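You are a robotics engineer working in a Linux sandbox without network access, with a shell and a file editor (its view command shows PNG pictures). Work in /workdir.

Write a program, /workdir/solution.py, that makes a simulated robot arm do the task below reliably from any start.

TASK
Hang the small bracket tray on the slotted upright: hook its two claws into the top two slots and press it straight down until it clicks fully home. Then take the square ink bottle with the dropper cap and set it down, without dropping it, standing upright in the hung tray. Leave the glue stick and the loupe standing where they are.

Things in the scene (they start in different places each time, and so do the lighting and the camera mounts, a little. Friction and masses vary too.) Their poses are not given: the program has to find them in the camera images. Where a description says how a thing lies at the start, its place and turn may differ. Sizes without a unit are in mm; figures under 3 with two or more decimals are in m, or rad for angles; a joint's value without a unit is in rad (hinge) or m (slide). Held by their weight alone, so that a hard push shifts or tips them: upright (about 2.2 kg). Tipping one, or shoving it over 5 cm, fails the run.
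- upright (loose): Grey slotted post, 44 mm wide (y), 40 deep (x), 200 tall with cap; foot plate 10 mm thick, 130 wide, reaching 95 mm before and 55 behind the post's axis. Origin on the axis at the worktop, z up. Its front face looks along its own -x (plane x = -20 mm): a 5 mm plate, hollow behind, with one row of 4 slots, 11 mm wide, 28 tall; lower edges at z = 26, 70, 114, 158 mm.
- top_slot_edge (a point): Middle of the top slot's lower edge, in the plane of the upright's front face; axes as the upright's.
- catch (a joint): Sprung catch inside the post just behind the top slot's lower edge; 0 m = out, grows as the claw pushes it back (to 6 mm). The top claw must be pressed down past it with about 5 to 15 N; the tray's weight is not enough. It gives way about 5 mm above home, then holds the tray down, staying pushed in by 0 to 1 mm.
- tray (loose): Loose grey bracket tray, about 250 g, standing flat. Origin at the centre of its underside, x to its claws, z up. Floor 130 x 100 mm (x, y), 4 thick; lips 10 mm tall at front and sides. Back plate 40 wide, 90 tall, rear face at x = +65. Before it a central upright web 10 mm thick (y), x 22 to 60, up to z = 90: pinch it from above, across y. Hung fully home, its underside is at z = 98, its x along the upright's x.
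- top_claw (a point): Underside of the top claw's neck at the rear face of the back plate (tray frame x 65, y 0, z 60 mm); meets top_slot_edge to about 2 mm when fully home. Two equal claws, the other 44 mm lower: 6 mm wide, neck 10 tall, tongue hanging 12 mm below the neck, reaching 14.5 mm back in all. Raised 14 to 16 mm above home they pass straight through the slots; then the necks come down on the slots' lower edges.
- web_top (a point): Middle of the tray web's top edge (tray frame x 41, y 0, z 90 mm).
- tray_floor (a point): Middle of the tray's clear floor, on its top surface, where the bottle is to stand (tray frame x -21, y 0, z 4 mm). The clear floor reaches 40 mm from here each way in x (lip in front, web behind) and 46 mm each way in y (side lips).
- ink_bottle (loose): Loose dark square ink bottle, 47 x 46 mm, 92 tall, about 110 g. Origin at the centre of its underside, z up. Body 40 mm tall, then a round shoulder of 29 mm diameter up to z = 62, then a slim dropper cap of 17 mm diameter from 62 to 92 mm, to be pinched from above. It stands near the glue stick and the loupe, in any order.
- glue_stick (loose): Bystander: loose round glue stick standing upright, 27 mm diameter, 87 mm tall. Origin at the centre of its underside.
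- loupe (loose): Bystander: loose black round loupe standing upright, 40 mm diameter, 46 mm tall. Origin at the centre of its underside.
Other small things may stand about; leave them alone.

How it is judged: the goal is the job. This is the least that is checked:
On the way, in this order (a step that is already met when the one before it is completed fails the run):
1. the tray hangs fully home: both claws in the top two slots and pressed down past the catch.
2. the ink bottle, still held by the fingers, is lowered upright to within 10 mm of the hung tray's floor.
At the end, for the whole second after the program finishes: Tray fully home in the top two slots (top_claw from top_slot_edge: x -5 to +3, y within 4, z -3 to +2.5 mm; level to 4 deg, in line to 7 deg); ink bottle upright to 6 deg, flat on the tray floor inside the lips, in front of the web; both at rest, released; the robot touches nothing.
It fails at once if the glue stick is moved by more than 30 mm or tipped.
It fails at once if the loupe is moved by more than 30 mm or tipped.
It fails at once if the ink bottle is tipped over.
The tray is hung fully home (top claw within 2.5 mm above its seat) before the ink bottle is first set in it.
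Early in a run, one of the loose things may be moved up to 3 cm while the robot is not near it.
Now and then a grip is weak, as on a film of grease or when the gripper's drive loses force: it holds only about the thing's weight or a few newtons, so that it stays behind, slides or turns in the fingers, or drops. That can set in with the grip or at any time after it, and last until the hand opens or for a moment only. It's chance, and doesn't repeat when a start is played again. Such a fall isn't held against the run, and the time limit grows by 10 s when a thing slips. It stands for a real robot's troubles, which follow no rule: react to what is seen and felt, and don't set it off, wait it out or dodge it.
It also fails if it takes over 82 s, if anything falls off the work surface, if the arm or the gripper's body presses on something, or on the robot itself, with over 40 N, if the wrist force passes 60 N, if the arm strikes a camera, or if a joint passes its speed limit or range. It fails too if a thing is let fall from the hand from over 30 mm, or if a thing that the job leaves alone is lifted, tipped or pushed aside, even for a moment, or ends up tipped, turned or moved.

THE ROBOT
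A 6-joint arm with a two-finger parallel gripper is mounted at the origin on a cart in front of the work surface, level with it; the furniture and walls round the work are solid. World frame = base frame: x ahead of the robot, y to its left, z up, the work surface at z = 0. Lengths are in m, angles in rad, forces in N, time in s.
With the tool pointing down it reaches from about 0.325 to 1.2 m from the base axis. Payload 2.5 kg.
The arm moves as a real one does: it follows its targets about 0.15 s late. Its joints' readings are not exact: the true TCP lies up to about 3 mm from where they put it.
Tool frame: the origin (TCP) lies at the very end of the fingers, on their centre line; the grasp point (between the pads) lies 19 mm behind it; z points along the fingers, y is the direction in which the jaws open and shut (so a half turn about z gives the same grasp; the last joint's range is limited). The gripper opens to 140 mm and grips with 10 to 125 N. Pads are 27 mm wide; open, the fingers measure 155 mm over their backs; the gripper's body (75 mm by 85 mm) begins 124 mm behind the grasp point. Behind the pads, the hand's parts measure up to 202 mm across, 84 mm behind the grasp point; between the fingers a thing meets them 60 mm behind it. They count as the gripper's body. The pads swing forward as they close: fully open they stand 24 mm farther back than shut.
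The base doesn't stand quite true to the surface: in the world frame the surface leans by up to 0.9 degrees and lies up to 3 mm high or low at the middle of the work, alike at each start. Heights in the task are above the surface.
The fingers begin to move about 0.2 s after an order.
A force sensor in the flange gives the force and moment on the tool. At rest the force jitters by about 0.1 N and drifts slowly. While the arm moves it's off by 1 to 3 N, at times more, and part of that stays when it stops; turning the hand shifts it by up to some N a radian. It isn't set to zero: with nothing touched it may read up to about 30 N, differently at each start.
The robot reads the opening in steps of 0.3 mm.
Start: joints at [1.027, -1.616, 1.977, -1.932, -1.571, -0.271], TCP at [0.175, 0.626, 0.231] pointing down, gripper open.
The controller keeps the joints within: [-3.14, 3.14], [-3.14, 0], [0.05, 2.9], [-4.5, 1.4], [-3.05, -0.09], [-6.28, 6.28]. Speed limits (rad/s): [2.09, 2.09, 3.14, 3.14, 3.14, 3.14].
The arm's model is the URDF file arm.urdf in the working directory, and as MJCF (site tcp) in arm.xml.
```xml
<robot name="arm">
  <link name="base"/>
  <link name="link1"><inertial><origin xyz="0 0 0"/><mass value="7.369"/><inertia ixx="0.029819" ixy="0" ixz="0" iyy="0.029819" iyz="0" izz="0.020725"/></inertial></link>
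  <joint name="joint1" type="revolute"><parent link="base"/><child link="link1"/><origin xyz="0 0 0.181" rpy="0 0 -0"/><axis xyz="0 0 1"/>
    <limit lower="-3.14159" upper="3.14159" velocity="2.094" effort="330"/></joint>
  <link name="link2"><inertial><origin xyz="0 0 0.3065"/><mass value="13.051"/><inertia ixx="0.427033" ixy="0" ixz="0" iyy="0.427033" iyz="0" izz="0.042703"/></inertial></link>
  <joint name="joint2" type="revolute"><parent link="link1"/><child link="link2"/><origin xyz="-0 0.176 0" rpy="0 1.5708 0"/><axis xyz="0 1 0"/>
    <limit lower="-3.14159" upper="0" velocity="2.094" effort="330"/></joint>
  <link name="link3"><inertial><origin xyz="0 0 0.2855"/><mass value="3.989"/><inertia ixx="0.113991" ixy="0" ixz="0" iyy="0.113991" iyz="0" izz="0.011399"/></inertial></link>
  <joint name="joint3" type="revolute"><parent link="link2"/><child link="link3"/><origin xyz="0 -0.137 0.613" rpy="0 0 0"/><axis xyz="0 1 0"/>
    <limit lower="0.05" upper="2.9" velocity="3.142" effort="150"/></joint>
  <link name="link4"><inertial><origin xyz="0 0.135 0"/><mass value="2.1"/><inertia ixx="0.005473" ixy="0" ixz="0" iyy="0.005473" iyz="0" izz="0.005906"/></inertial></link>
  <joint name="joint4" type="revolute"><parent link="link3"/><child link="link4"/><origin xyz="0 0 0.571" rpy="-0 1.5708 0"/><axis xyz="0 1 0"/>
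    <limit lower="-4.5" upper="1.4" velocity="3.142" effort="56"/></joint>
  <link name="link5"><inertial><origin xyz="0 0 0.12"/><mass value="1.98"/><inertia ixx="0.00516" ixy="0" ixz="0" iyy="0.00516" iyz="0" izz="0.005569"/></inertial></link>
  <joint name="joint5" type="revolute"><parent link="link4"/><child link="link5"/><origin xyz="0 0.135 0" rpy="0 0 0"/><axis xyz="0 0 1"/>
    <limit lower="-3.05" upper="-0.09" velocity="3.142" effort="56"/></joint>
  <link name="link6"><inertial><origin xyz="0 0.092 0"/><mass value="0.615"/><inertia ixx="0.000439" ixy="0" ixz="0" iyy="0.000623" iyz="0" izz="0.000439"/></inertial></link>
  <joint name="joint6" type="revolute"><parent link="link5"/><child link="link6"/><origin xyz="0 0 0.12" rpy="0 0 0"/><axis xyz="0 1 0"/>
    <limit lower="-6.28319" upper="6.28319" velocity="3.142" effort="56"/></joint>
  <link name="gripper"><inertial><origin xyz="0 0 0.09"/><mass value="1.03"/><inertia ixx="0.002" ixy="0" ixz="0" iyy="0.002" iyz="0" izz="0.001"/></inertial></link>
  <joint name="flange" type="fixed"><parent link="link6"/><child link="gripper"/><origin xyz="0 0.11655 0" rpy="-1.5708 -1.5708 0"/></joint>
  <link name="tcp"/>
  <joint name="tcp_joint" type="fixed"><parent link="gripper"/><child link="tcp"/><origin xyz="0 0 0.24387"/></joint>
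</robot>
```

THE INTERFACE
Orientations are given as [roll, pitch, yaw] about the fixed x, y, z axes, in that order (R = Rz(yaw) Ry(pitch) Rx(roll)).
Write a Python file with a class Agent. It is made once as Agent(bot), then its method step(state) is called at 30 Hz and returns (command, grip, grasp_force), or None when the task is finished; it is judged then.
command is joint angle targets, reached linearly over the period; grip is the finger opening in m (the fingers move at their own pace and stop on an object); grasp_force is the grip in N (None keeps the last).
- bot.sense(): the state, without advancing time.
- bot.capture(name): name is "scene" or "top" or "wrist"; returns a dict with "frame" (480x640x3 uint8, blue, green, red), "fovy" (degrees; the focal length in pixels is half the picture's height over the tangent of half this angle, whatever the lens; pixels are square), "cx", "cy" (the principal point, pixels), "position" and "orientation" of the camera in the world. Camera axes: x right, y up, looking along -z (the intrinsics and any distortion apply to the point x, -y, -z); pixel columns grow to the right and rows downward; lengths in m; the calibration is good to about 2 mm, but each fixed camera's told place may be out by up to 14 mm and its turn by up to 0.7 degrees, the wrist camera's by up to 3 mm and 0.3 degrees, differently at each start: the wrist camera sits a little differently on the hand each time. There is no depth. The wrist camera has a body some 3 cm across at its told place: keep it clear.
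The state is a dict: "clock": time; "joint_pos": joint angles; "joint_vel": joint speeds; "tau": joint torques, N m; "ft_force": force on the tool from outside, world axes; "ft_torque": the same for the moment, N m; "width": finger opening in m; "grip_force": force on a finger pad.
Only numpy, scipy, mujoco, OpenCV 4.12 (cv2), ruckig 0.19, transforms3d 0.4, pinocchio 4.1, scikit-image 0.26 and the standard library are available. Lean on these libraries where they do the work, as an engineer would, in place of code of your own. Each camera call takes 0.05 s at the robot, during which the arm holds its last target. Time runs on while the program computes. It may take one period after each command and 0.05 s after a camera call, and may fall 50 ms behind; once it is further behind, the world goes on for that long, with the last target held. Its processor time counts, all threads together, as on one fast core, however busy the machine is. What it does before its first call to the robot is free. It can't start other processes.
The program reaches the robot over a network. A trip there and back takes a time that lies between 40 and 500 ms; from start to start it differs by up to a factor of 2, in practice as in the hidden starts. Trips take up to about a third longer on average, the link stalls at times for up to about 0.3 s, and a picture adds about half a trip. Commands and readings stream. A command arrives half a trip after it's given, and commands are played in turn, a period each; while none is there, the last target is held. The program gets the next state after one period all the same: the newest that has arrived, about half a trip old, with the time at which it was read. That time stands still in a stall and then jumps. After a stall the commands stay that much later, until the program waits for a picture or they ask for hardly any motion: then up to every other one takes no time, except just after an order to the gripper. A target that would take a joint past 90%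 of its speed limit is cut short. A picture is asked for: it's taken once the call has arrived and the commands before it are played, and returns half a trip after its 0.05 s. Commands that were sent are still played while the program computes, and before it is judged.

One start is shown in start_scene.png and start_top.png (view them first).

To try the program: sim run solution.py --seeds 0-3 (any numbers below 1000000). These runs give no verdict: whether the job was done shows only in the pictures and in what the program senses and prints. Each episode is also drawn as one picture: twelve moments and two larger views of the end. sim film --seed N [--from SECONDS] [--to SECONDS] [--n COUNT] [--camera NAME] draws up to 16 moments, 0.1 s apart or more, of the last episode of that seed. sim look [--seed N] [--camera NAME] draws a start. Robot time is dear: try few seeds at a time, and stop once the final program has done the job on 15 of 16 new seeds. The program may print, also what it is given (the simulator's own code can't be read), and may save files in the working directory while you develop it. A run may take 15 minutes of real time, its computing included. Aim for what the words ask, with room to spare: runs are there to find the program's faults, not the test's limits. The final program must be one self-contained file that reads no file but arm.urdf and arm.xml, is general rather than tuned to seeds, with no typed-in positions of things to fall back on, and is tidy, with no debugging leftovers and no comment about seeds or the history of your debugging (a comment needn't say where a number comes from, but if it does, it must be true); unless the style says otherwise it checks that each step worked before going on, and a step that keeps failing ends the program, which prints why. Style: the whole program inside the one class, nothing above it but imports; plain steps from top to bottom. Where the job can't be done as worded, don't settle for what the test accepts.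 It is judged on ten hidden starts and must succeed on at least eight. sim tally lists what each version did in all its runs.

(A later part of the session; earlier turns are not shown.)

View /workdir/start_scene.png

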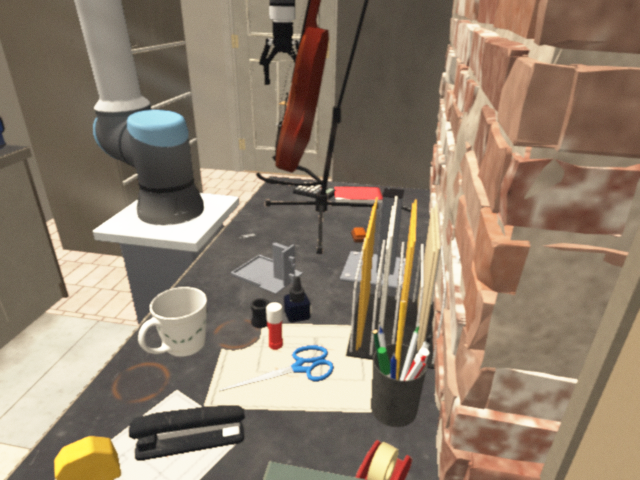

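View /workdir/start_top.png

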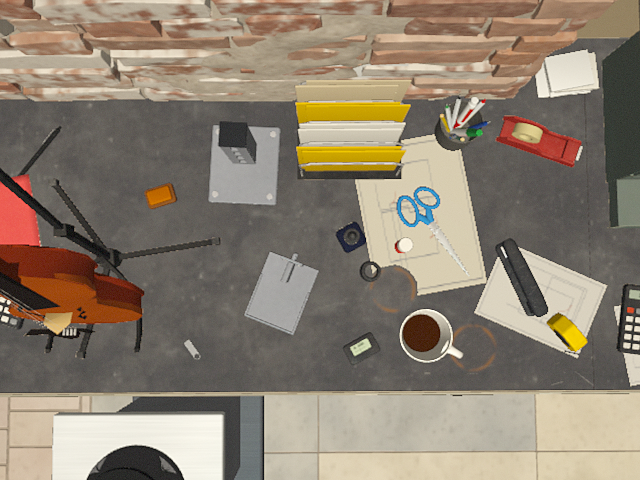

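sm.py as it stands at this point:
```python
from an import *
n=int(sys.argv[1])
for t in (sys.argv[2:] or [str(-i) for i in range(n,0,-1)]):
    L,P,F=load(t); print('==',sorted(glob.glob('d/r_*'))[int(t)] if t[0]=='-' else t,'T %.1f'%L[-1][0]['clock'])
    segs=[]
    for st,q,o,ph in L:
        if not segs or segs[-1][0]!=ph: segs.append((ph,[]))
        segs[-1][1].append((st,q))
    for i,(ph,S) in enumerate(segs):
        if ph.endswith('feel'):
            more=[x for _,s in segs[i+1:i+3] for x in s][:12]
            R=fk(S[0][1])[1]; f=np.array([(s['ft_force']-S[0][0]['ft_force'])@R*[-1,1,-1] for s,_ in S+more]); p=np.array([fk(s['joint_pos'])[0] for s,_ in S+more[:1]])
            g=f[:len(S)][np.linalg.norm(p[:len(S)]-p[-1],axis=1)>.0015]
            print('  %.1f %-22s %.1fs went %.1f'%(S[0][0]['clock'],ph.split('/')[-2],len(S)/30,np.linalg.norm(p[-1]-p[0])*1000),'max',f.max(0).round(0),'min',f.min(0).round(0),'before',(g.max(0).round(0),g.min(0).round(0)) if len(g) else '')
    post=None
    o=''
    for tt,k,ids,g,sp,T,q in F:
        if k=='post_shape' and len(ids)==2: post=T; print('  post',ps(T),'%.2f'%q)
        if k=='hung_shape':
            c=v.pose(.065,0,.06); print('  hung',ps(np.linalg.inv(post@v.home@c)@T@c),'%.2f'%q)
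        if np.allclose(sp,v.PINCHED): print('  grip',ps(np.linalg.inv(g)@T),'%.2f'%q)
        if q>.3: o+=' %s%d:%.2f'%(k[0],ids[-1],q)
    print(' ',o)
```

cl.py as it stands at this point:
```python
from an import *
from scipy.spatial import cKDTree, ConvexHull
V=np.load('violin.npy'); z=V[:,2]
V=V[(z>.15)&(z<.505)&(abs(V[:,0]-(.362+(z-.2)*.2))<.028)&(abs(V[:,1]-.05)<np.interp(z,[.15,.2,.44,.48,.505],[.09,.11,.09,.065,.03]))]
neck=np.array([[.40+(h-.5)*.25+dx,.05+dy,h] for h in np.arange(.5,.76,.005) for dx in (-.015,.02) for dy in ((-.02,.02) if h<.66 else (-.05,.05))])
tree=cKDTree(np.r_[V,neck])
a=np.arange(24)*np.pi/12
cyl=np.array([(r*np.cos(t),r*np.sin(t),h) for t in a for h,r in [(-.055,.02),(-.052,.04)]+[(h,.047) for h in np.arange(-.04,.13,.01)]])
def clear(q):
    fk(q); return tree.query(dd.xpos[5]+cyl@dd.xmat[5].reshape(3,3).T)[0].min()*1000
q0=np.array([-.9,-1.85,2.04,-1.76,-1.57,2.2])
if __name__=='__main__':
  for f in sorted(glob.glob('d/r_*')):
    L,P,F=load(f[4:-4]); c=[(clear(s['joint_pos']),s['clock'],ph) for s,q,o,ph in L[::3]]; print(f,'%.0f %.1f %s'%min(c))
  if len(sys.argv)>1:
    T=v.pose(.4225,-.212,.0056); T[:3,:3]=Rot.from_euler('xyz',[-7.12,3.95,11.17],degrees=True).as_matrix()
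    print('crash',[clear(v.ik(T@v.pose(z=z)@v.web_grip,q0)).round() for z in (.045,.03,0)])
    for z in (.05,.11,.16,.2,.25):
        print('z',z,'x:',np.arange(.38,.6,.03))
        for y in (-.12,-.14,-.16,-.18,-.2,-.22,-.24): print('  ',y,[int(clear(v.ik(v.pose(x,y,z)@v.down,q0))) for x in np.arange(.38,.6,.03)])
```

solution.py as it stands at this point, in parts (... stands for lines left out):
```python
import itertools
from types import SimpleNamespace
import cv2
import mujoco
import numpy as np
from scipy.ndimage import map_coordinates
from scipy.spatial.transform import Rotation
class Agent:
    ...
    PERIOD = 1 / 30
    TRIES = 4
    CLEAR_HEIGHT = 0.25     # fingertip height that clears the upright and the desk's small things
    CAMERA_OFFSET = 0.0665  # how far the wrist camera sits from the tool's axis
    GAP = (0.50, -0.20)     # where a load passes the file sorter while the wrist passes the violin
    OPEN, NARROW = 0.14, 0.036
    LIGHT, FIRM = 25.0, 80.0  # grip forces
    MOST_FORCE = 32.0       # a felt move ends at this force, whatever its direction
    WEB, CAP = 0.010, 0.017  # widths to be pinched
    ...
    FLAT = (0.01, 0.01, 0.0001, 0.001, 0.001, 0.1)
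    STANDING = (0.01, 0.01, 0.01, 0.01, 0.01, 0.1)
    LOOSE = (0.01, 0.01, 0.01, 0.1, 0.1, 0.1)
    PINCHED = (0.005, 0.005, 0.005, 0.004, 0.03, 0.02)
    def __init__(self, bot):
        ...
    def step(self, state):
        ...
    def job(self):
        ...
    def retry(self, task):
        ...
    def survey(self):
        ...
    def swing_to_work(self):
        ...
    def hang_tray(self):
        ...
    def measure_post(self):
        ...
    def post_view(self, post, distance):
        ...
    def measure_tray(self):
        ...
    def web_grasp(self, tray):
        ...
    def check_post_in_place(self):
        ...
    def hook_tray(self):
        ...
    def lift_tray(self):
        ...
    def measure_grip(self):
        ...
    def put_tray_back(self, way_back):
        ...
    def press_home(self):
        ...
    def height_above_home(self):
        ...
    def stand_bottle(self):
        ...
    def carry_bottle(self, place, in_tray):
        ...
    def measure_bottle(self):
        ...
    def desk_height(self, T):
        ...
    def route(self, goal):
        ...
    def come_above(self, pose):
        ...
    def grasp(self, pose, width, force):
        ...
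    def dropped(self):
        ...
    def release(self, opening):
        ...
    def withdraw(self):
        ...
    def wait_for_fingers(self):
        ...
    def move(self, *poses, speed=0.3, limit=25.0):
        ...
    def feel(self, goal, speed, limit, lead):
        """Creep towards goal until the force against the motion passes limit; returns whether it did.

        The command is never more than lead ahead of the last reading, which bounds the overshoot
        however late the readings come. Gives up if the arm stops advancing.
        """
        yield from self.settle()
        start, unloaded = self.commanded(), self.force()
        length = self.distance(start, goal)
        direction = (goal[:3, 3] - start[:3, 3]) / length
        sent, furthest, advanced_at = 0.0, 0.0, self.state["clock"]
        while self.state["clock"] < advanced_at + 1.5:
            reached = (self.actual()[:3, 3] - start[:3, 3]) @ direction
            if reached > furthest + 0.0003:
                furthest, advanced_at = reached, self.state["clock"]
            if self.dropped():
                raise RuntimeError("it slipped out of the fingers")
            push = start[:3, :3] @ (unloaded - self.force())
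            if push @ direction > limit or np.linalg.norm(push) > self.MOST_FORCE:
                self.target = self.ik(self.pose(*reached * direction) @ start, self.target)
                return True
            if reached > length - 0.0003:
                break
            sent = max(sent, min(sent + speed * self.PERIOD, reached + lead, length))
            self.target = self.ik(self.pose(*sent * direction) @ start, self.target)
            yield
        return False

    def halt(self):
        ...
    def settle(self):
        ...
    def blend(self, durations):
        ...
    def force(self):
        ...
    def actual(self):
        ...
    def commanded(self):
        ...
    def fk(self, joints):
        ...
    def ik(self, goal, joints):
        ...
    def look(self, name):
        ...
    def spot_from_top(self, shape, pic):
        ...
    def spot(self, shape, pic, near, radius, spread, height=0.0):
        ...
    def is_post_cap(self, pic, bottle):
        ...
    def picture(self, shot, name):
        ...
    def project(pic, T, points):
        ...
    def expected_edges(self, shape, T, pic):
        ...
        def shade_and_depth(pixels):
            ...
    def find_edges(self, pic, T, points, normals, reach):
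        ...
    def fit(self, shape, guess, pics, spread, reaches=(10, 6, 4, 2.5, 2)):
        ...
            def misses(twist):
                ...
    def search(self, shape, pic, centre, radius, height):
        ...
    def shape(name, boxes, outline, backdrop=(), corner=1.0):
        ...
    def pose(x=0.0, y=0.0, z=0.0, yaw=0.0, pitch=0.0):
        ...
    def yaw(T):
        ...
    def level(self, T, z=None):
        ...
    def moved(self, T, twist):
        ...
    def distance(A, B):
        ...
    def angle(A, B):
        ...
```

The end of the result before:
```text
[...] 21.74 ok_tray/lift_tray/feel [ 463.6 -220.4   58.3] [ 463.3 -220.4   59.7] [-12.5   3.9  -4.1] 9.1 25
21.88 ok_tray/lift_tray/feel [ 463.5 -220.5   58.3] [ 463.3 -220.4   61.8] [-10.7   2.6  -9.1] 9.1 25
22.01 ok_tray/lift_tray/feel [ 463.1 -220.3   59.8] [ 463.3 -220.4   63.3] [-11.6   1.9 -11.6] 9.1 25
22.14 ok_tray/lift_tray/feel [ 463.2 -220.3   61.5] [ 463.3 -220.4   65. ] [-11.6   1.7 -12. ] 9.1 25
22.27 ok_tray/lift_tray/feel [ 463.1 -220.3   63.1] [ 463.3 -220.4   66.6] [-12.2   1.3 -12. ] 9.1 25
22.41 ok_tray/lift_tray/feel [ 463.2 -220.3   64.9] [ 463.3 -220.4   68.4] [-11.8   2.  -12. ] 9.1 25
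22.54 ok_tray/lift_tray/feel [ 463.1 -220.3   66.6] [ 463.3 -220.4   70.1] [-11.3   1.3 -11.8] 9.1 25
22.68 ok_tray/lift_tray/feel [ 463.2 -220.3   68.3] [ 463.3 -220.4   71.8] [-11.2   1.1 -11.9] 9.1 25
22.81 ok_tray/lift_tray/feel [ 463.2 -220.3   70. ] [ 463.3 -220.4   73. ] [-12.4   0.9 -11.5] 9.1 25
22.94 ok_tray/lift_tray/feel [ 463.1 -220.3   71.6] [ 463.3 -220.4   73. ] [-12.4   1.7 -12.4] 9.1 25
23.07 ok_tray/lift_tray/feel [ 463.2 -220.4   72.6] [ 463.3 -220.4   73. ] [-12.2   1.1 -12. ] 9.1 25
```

```bash
cd /workdir; sed -i 's/self.target = self.ik(self.pose(\*reached \* direction) @ start, self.target)/self.target = self.ik(self.pose(*max(reached, 0) * direction) @ start, self.target)/' solution.py
cat > injA.txt <<'E'

Logged = Agent
class Agent(Logged):
    "claws aimed 7 mm off once; first press cut short; first bottle set-down rejected"
    k=0; kp=0; kb=0
    def measure_grip(s):
        g=yield from super().measure_grip(); s.k+=1
        if s.k==2:
            s.post=s.post@s.pose(y=-.007); g=s.pose(y=-.007)@g
        return g
    def feel(s,goal,speed,limit,lead):
        if limit==24:
            s.kp+=1
            if s.kp==1: limit=3
        return (yield from super().feel(goal,speed,limit,lead))
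    def carry_bottle(s,*a):
        yield from super().carry_bottle(*a); s.kb+=1
        if s.kb==1: raise RuntimeError('injected')
E
cat > injB.txt <<'E'

Logged = Agent
class Agent(Logged):
    "tray left lying on the foot plate"
    k=0
    def measure_grip(s):
        g=yield from super().measure_grip(); s.k+=1
        if s.k==2:
            yield from s.move(s.pose(z=-.095)@s.commanded())
            yield from s.feel(s.pose(z=-.015)@s.commanded(),.02,5,.003)
            yield from s.release(s.NARROW); s.dropped=lambda:True
            s.inj=True
            raise RuntimeError('injected')
        return g
    def withdraw(s):
        s.__dict__.pop('dropped',None); yield from super().withdraw()
E
cat solution.py wrap.txt injA.txt > devA.py; cat solution.py wrap.txt injB.txt > devB.py; sim run devA.py --seeds 3; python3 sm.py 1; sim run devB.py --seeds 0; python3 sm.py 1; python3 an.py -1 fi; python3 -c "
from cl import *
for x,y,w in ((.5,-.14,-.25),(.53,-.14,-.25),(.56,-.14,-.25),(.53,-.16,-.25),(.53,-.16,0),(.53,-.18,.2),(.47,-.17,.2),(.47,-.17,-.3)):
    print(x,y,w,[int(min(clear(v.ik(v.pose(x,y,z,w,p)@v.down,q0)) for z in (.06,.1,.14,.18))) for p in (0,-.2,-.35,-.5,-.65,-.8)])"
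```

View /workdir/m.png

```text
seed 3: ran (80.24 s, 0.36 s of it while the program computed)
  peaks (forces smoothed over 0.04 s; joint_speed as a share of its limit): {'wrist_N': 49.01, 'joint_speed': 0.77}
  printed:
    tag 215904255
    26.1 s, hang_tray: the claws did not enter the slots.
    49.7 s, hang_tray: the claws did not enter the slots.
    58.6 s, hang_tray: the upright has been moved.
    78.1 s, hang_tray: the tray was not both felt and seen to go home.
    Stopped: hang_tray failed 4 times, last because the tray was not both felt and seen to go home.
seed 3 drawn, picture: /workdir/pics/film_32_3.png
1 run
== d/r_215904255.pkl T 78.8
  13.9 feel                   1.5s went 14.6 max [1. 0. 0.] min [-1. -1. -5.] before (array([1., 0., 0.]), array([-1., -1., -5.]))
  18.8 feel                   1.2s went 12.9 max [1. 0. 3.] min [-8. -2. -1.] before (array([1., 0., 1.]), array([-1., -2., -1.]))
  22.3 feel                   3.9s went 54.8 max [ 2.  8. 42.] min [-10.  -1.  -1.] before (array([1., 1., 0.]), array([-1., -1., -1.]))
  37.1 feel                   1.5s went 14.6 max [1. 0. 0.] min [-1. -1. -5.] before (array([1., 0., 0.]), array([-1., -1., -5.]))
  42.1 feel                   1.6s went 18.4 max [2. 1. 4.] min [-9. -1. -0.] before (array([0., 1., 1.]), array([-1., -1., -0.]))
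  46.0 feel                   3.6s went 50.1 max [ 3. 11. 52.] min [-11.  -1.  -2.] before (array([3., 1., 6.]), array([-1., -1., -2.]))
  69.0 feel                   1.5s went 14.6 max [1. 1. 0.] min [-1. -0. -6.] before (array([1., 1., 0.]), array([-1., -0., -5.]))
  73.8 feel                   2.2s went 26.2 max [1. 0. 3.] min [-8. -1. -2.] before (array([1., 0., 1.]), array([-1., -1., -1.]))
  76.4 feel                   0.8s went 4.0 max [1. 0. 7.] min [-5. -1. -0.] before (array([0., 0., 1.]), array([-1., -0., -0.]))
  post [ 636.06 -203.9    -4.06   -0.58   -0.06    1.18] 0.95
  grip [-0.41 -0.35  0.11 -0.03  0.07 -0.01] 0.96
  grip [-0.51 -0.32 -0.15 -0.04  0.16 -0.01] 0.98
  post [ 637.64 -203.85   -3.93   -0.59   -0.03    1.48] 0.95
  grip [-0.5  -0.31 -0.56 -0.04  0.22 -0.01] 0.97
  grip [ 4.01 -0.24 -0.96 -0.05 -2.42  0.06] 0.90
  post [ 639.43 -203.81   -3.91   -0.59   -0.03    1.52] 0.95
  post [ 639.4  -203.82   -4.09   -0.59    0.      1.48] 0.95
  grip [-0.45 -0.33  0.03 -0.03  0.1  -0.01] 0.98
  grip [-0.46 -0.32 -0.07 -0.05  0.12 -0.02] 0.97
  hung [ 1.32  1.04 -2.33  0.11 -0.72 -0.33] 0.62
  hung [-2.67  0.47  7.63 -0.33 -1.09 -0.15] 0.78
   p0:0.92 t0:0.97 b0:1.00 p1:0.95 p2:0.95 t3:0.99 t4:0.98 p5:0.92 t6:0.96 t7:0.98 p8:0.95 p9:0.95 t10:1.00 t11:0.98 p12:0.91 t13:0.97 t14:0.90 p15:0.95 p16:0.95 t17:1.00 t18:0.99 p19:0.92 p20:0.96 p21:0.95 t22:0.99 t23:0.98 p24:0.91 t25:0.98 t26:0.97 h27:0.62 h27:0.78
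seed 0: ran (60.98 s, 0.37 s of it while the program computed)
  peaks (forces smoothed over 0.04 s; joint_speed as a share of its limit): {'wrist_N': 29.09, 'joint_speed': 0.77}
  printed:
    tag 216005910
    21.4 s, hang_tray: injected.
    Done: the tray hangs home and the ink bottle stands in it.
seed 0 drawn, picture: /workdir/pics/film_33_0.png
1 run
== d/r_216005910.pkl T 59.5
  14.3 lift_tray              1.7s went 14.5 max [1. 0. 0.] min [-1. -1. -6.] before (array([1., 0., 0.]), array([-1., -1., -6.]))
  20.0 measure_grip           1.0s went 7.6 max [ 2.  2. 33.] min [-6. -1. -0.] before (array([1., 1., 1.]), array([-0., -0., -0.]))
  31.2 lift_tray              1.8s went 14.6 max [1. 1. 0.] min [-1. -1. -6.] before (array([1., 1., 0.]), array([-1., -1., -6.]))
  36.4 hook_tray              2.5s went 26.2 max [1. 1. 2.] min [-5. -1. -0.] before (array([1., 1., 1.]), array([-1., -1., -0.]))
  39.3 press_home             3.1s went 14.8 max [ 6.  2. 29.] min [-11.  -1.  -2.] before (array([6., 1., 6.]), array([-1., -1., -0.]))
  53.3 carry_bottle           3.4s went 34.7 max [1. 2. 4.] min [-1. -0. -1.] before (array([1., 1., 1.]), array([-1., -0., -1.]))
  post [ 681.85 -198.23   -3.61   -0.57   -0.12  -13.4 ] 0.95
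  grip [-0.16  0.23 -0.2  -0.01  0.03  0.09] 0.97
  grip [-0.08  0.18 -0.28 -0.04 -0.08  0.03] 0.98
  post [ 682.04 -198.26   -3.9    -0.55   -0.15  -13.38] 0.88
  grip [-0.36  0.27  0.67 -0.01 -0.17  0.06] 0.91
  grip [-0.39  0.26  0.74 -0.03 -0.23  0.02] 0.97
  hung [-1.39  0.08 -0.59 -0.25 -1.24 -0.1 ] 0.89
  hung [-1.42  0.08 -0.45 -0.25 -1.28 -0.1 ] 0.91
   p0:0.99 t0:0.88 b0:1.00 p1:0.95 p2:0.95 t3:1.00 t4:0.98 p5:0.90 t6:0.97 t7:0.98 p8:0.88 p9:0.88 t10:0.80 t11:0.87 p12:0.63 t13:0.91 t14:0.97 h15:0.89 h15:0.91 b16:1.00 b17:1.00
0.2 post_shape [0] [ 685.93 -200.32   -0.     -0.01   -0.    -14.41] 0.99
0.2 tray_shape [0] [ 451.97 -255.19    0.     -0.      0.      3.64] 0.88
0.2 bottle_shape [0] [ 522.03 -457.71   -0.     -0.     -0.     48.3 ] 1.00
6.3 post_shape [1] [ 681.93 -197.95   -3.79   -0.53   -0.02  -13.31] 0.95
7.6 post_shape [1, 2] [ 681.85 -198.23   -3.61   -0.57   -0.12  -13.4 ] 0.95
9.4 tray_shape [3] [ 457.78 -243.56   -4.44   -0.8     0.13    4.89] 1.00
11.9 tray_shape [3, 4] [ 457.51 -243.2    -3.52   -0.78   -0.01    4.71] 0.98
12.2 post_shape [5] [ 685.87 -200.33   -0.     -0.01    0.    -14.37] 0.90
16.3 tray_shape [6] [ 457.1  -242.     11.1     0.01    0.03    4.8 ] 0.97
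18.8 tray_shape [7] [ 566.99 -169.68  108.87   -0.58   -0.21  -13.45] 0.98
23.9 post_shape [8] [ 682.29 -198.05   -4.39   -0.51   -0.01  -13.37] 0.88
25.2 post_shape [8, 9] [ 682.04 -198.26   -3.9    -0.55   -0.15  -13.38] 0.88
26.4 tray_shape [10] [ 567.8  -170.86    1.47   -2.08   -2.4   -13.09] 0.80
28.8 tray_shape [10, 11] [ 567.8  -170.39    2.93   -0.63   -6.53  -13.1 ] 0.87
29.1 post_shape [12] [ 685.77 -200.18   -0.     -0.      0.01  -14.45] 0.63
29.1 post_shape [12] [ 726.08 -210.93   -0.      0.     -0.    -14.51] 0.20
29.1 post_shape [12] [ 670.46 -159.63    0.      0.      0.01  -32.63] 0.29
29.1 post_shape [12] [ 661.3  -194.07    0.     -0.     -0.    -16.31] 0.29
33.3 tray_shape [13] [ 567.39 -169.24   18.36   -0.01   -6.67  -13.04] 0.91
35.8 tray_shape [14] [ 567.02 -169.71  108.66   -0.56   -0.18  -13.41] 0.97
43.4 hung_shape [15] [ 599.24 -177.68   91.9    -0.8    -1.39  -13.47] 0.89
43.4 hung_shape [15] [ 599.25 -177.68   92.     -0.8    -1.42  -13.47] 0.91
46.5 bottle_shape [16] [ 521.65 -458.98   -1.35   -0.      0.    -38.73] 1.00
59.5 bottle_shape [17] [ 578.38 -173.99   95.47   -0.     -0.     -5.31] 1.00
0.5 -0.14 -0.25 [0, 1, 11, 27, 45, 63]
0.53 -0.14 -0.25 [0, 0, 0, 8, 21, 37]
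0.56 -0.14 -0.25 [0, 0, 0, 0, 1, 11]
0.53 -0.16 -0.25 [1, 0, 6, 17, 28, 43]
0.53 -0.16 0 [1, 3, 22, 39, 54, 69]
0.53 -0.18 0.2 [9, 20, 42, 58, 73, 86]
0.47 -0.17 0.2 [2, 41, 68, 89, 106, 119]
0.47 -0.17 -0.3 [2, 23, 39, 56, 72, 91]
```

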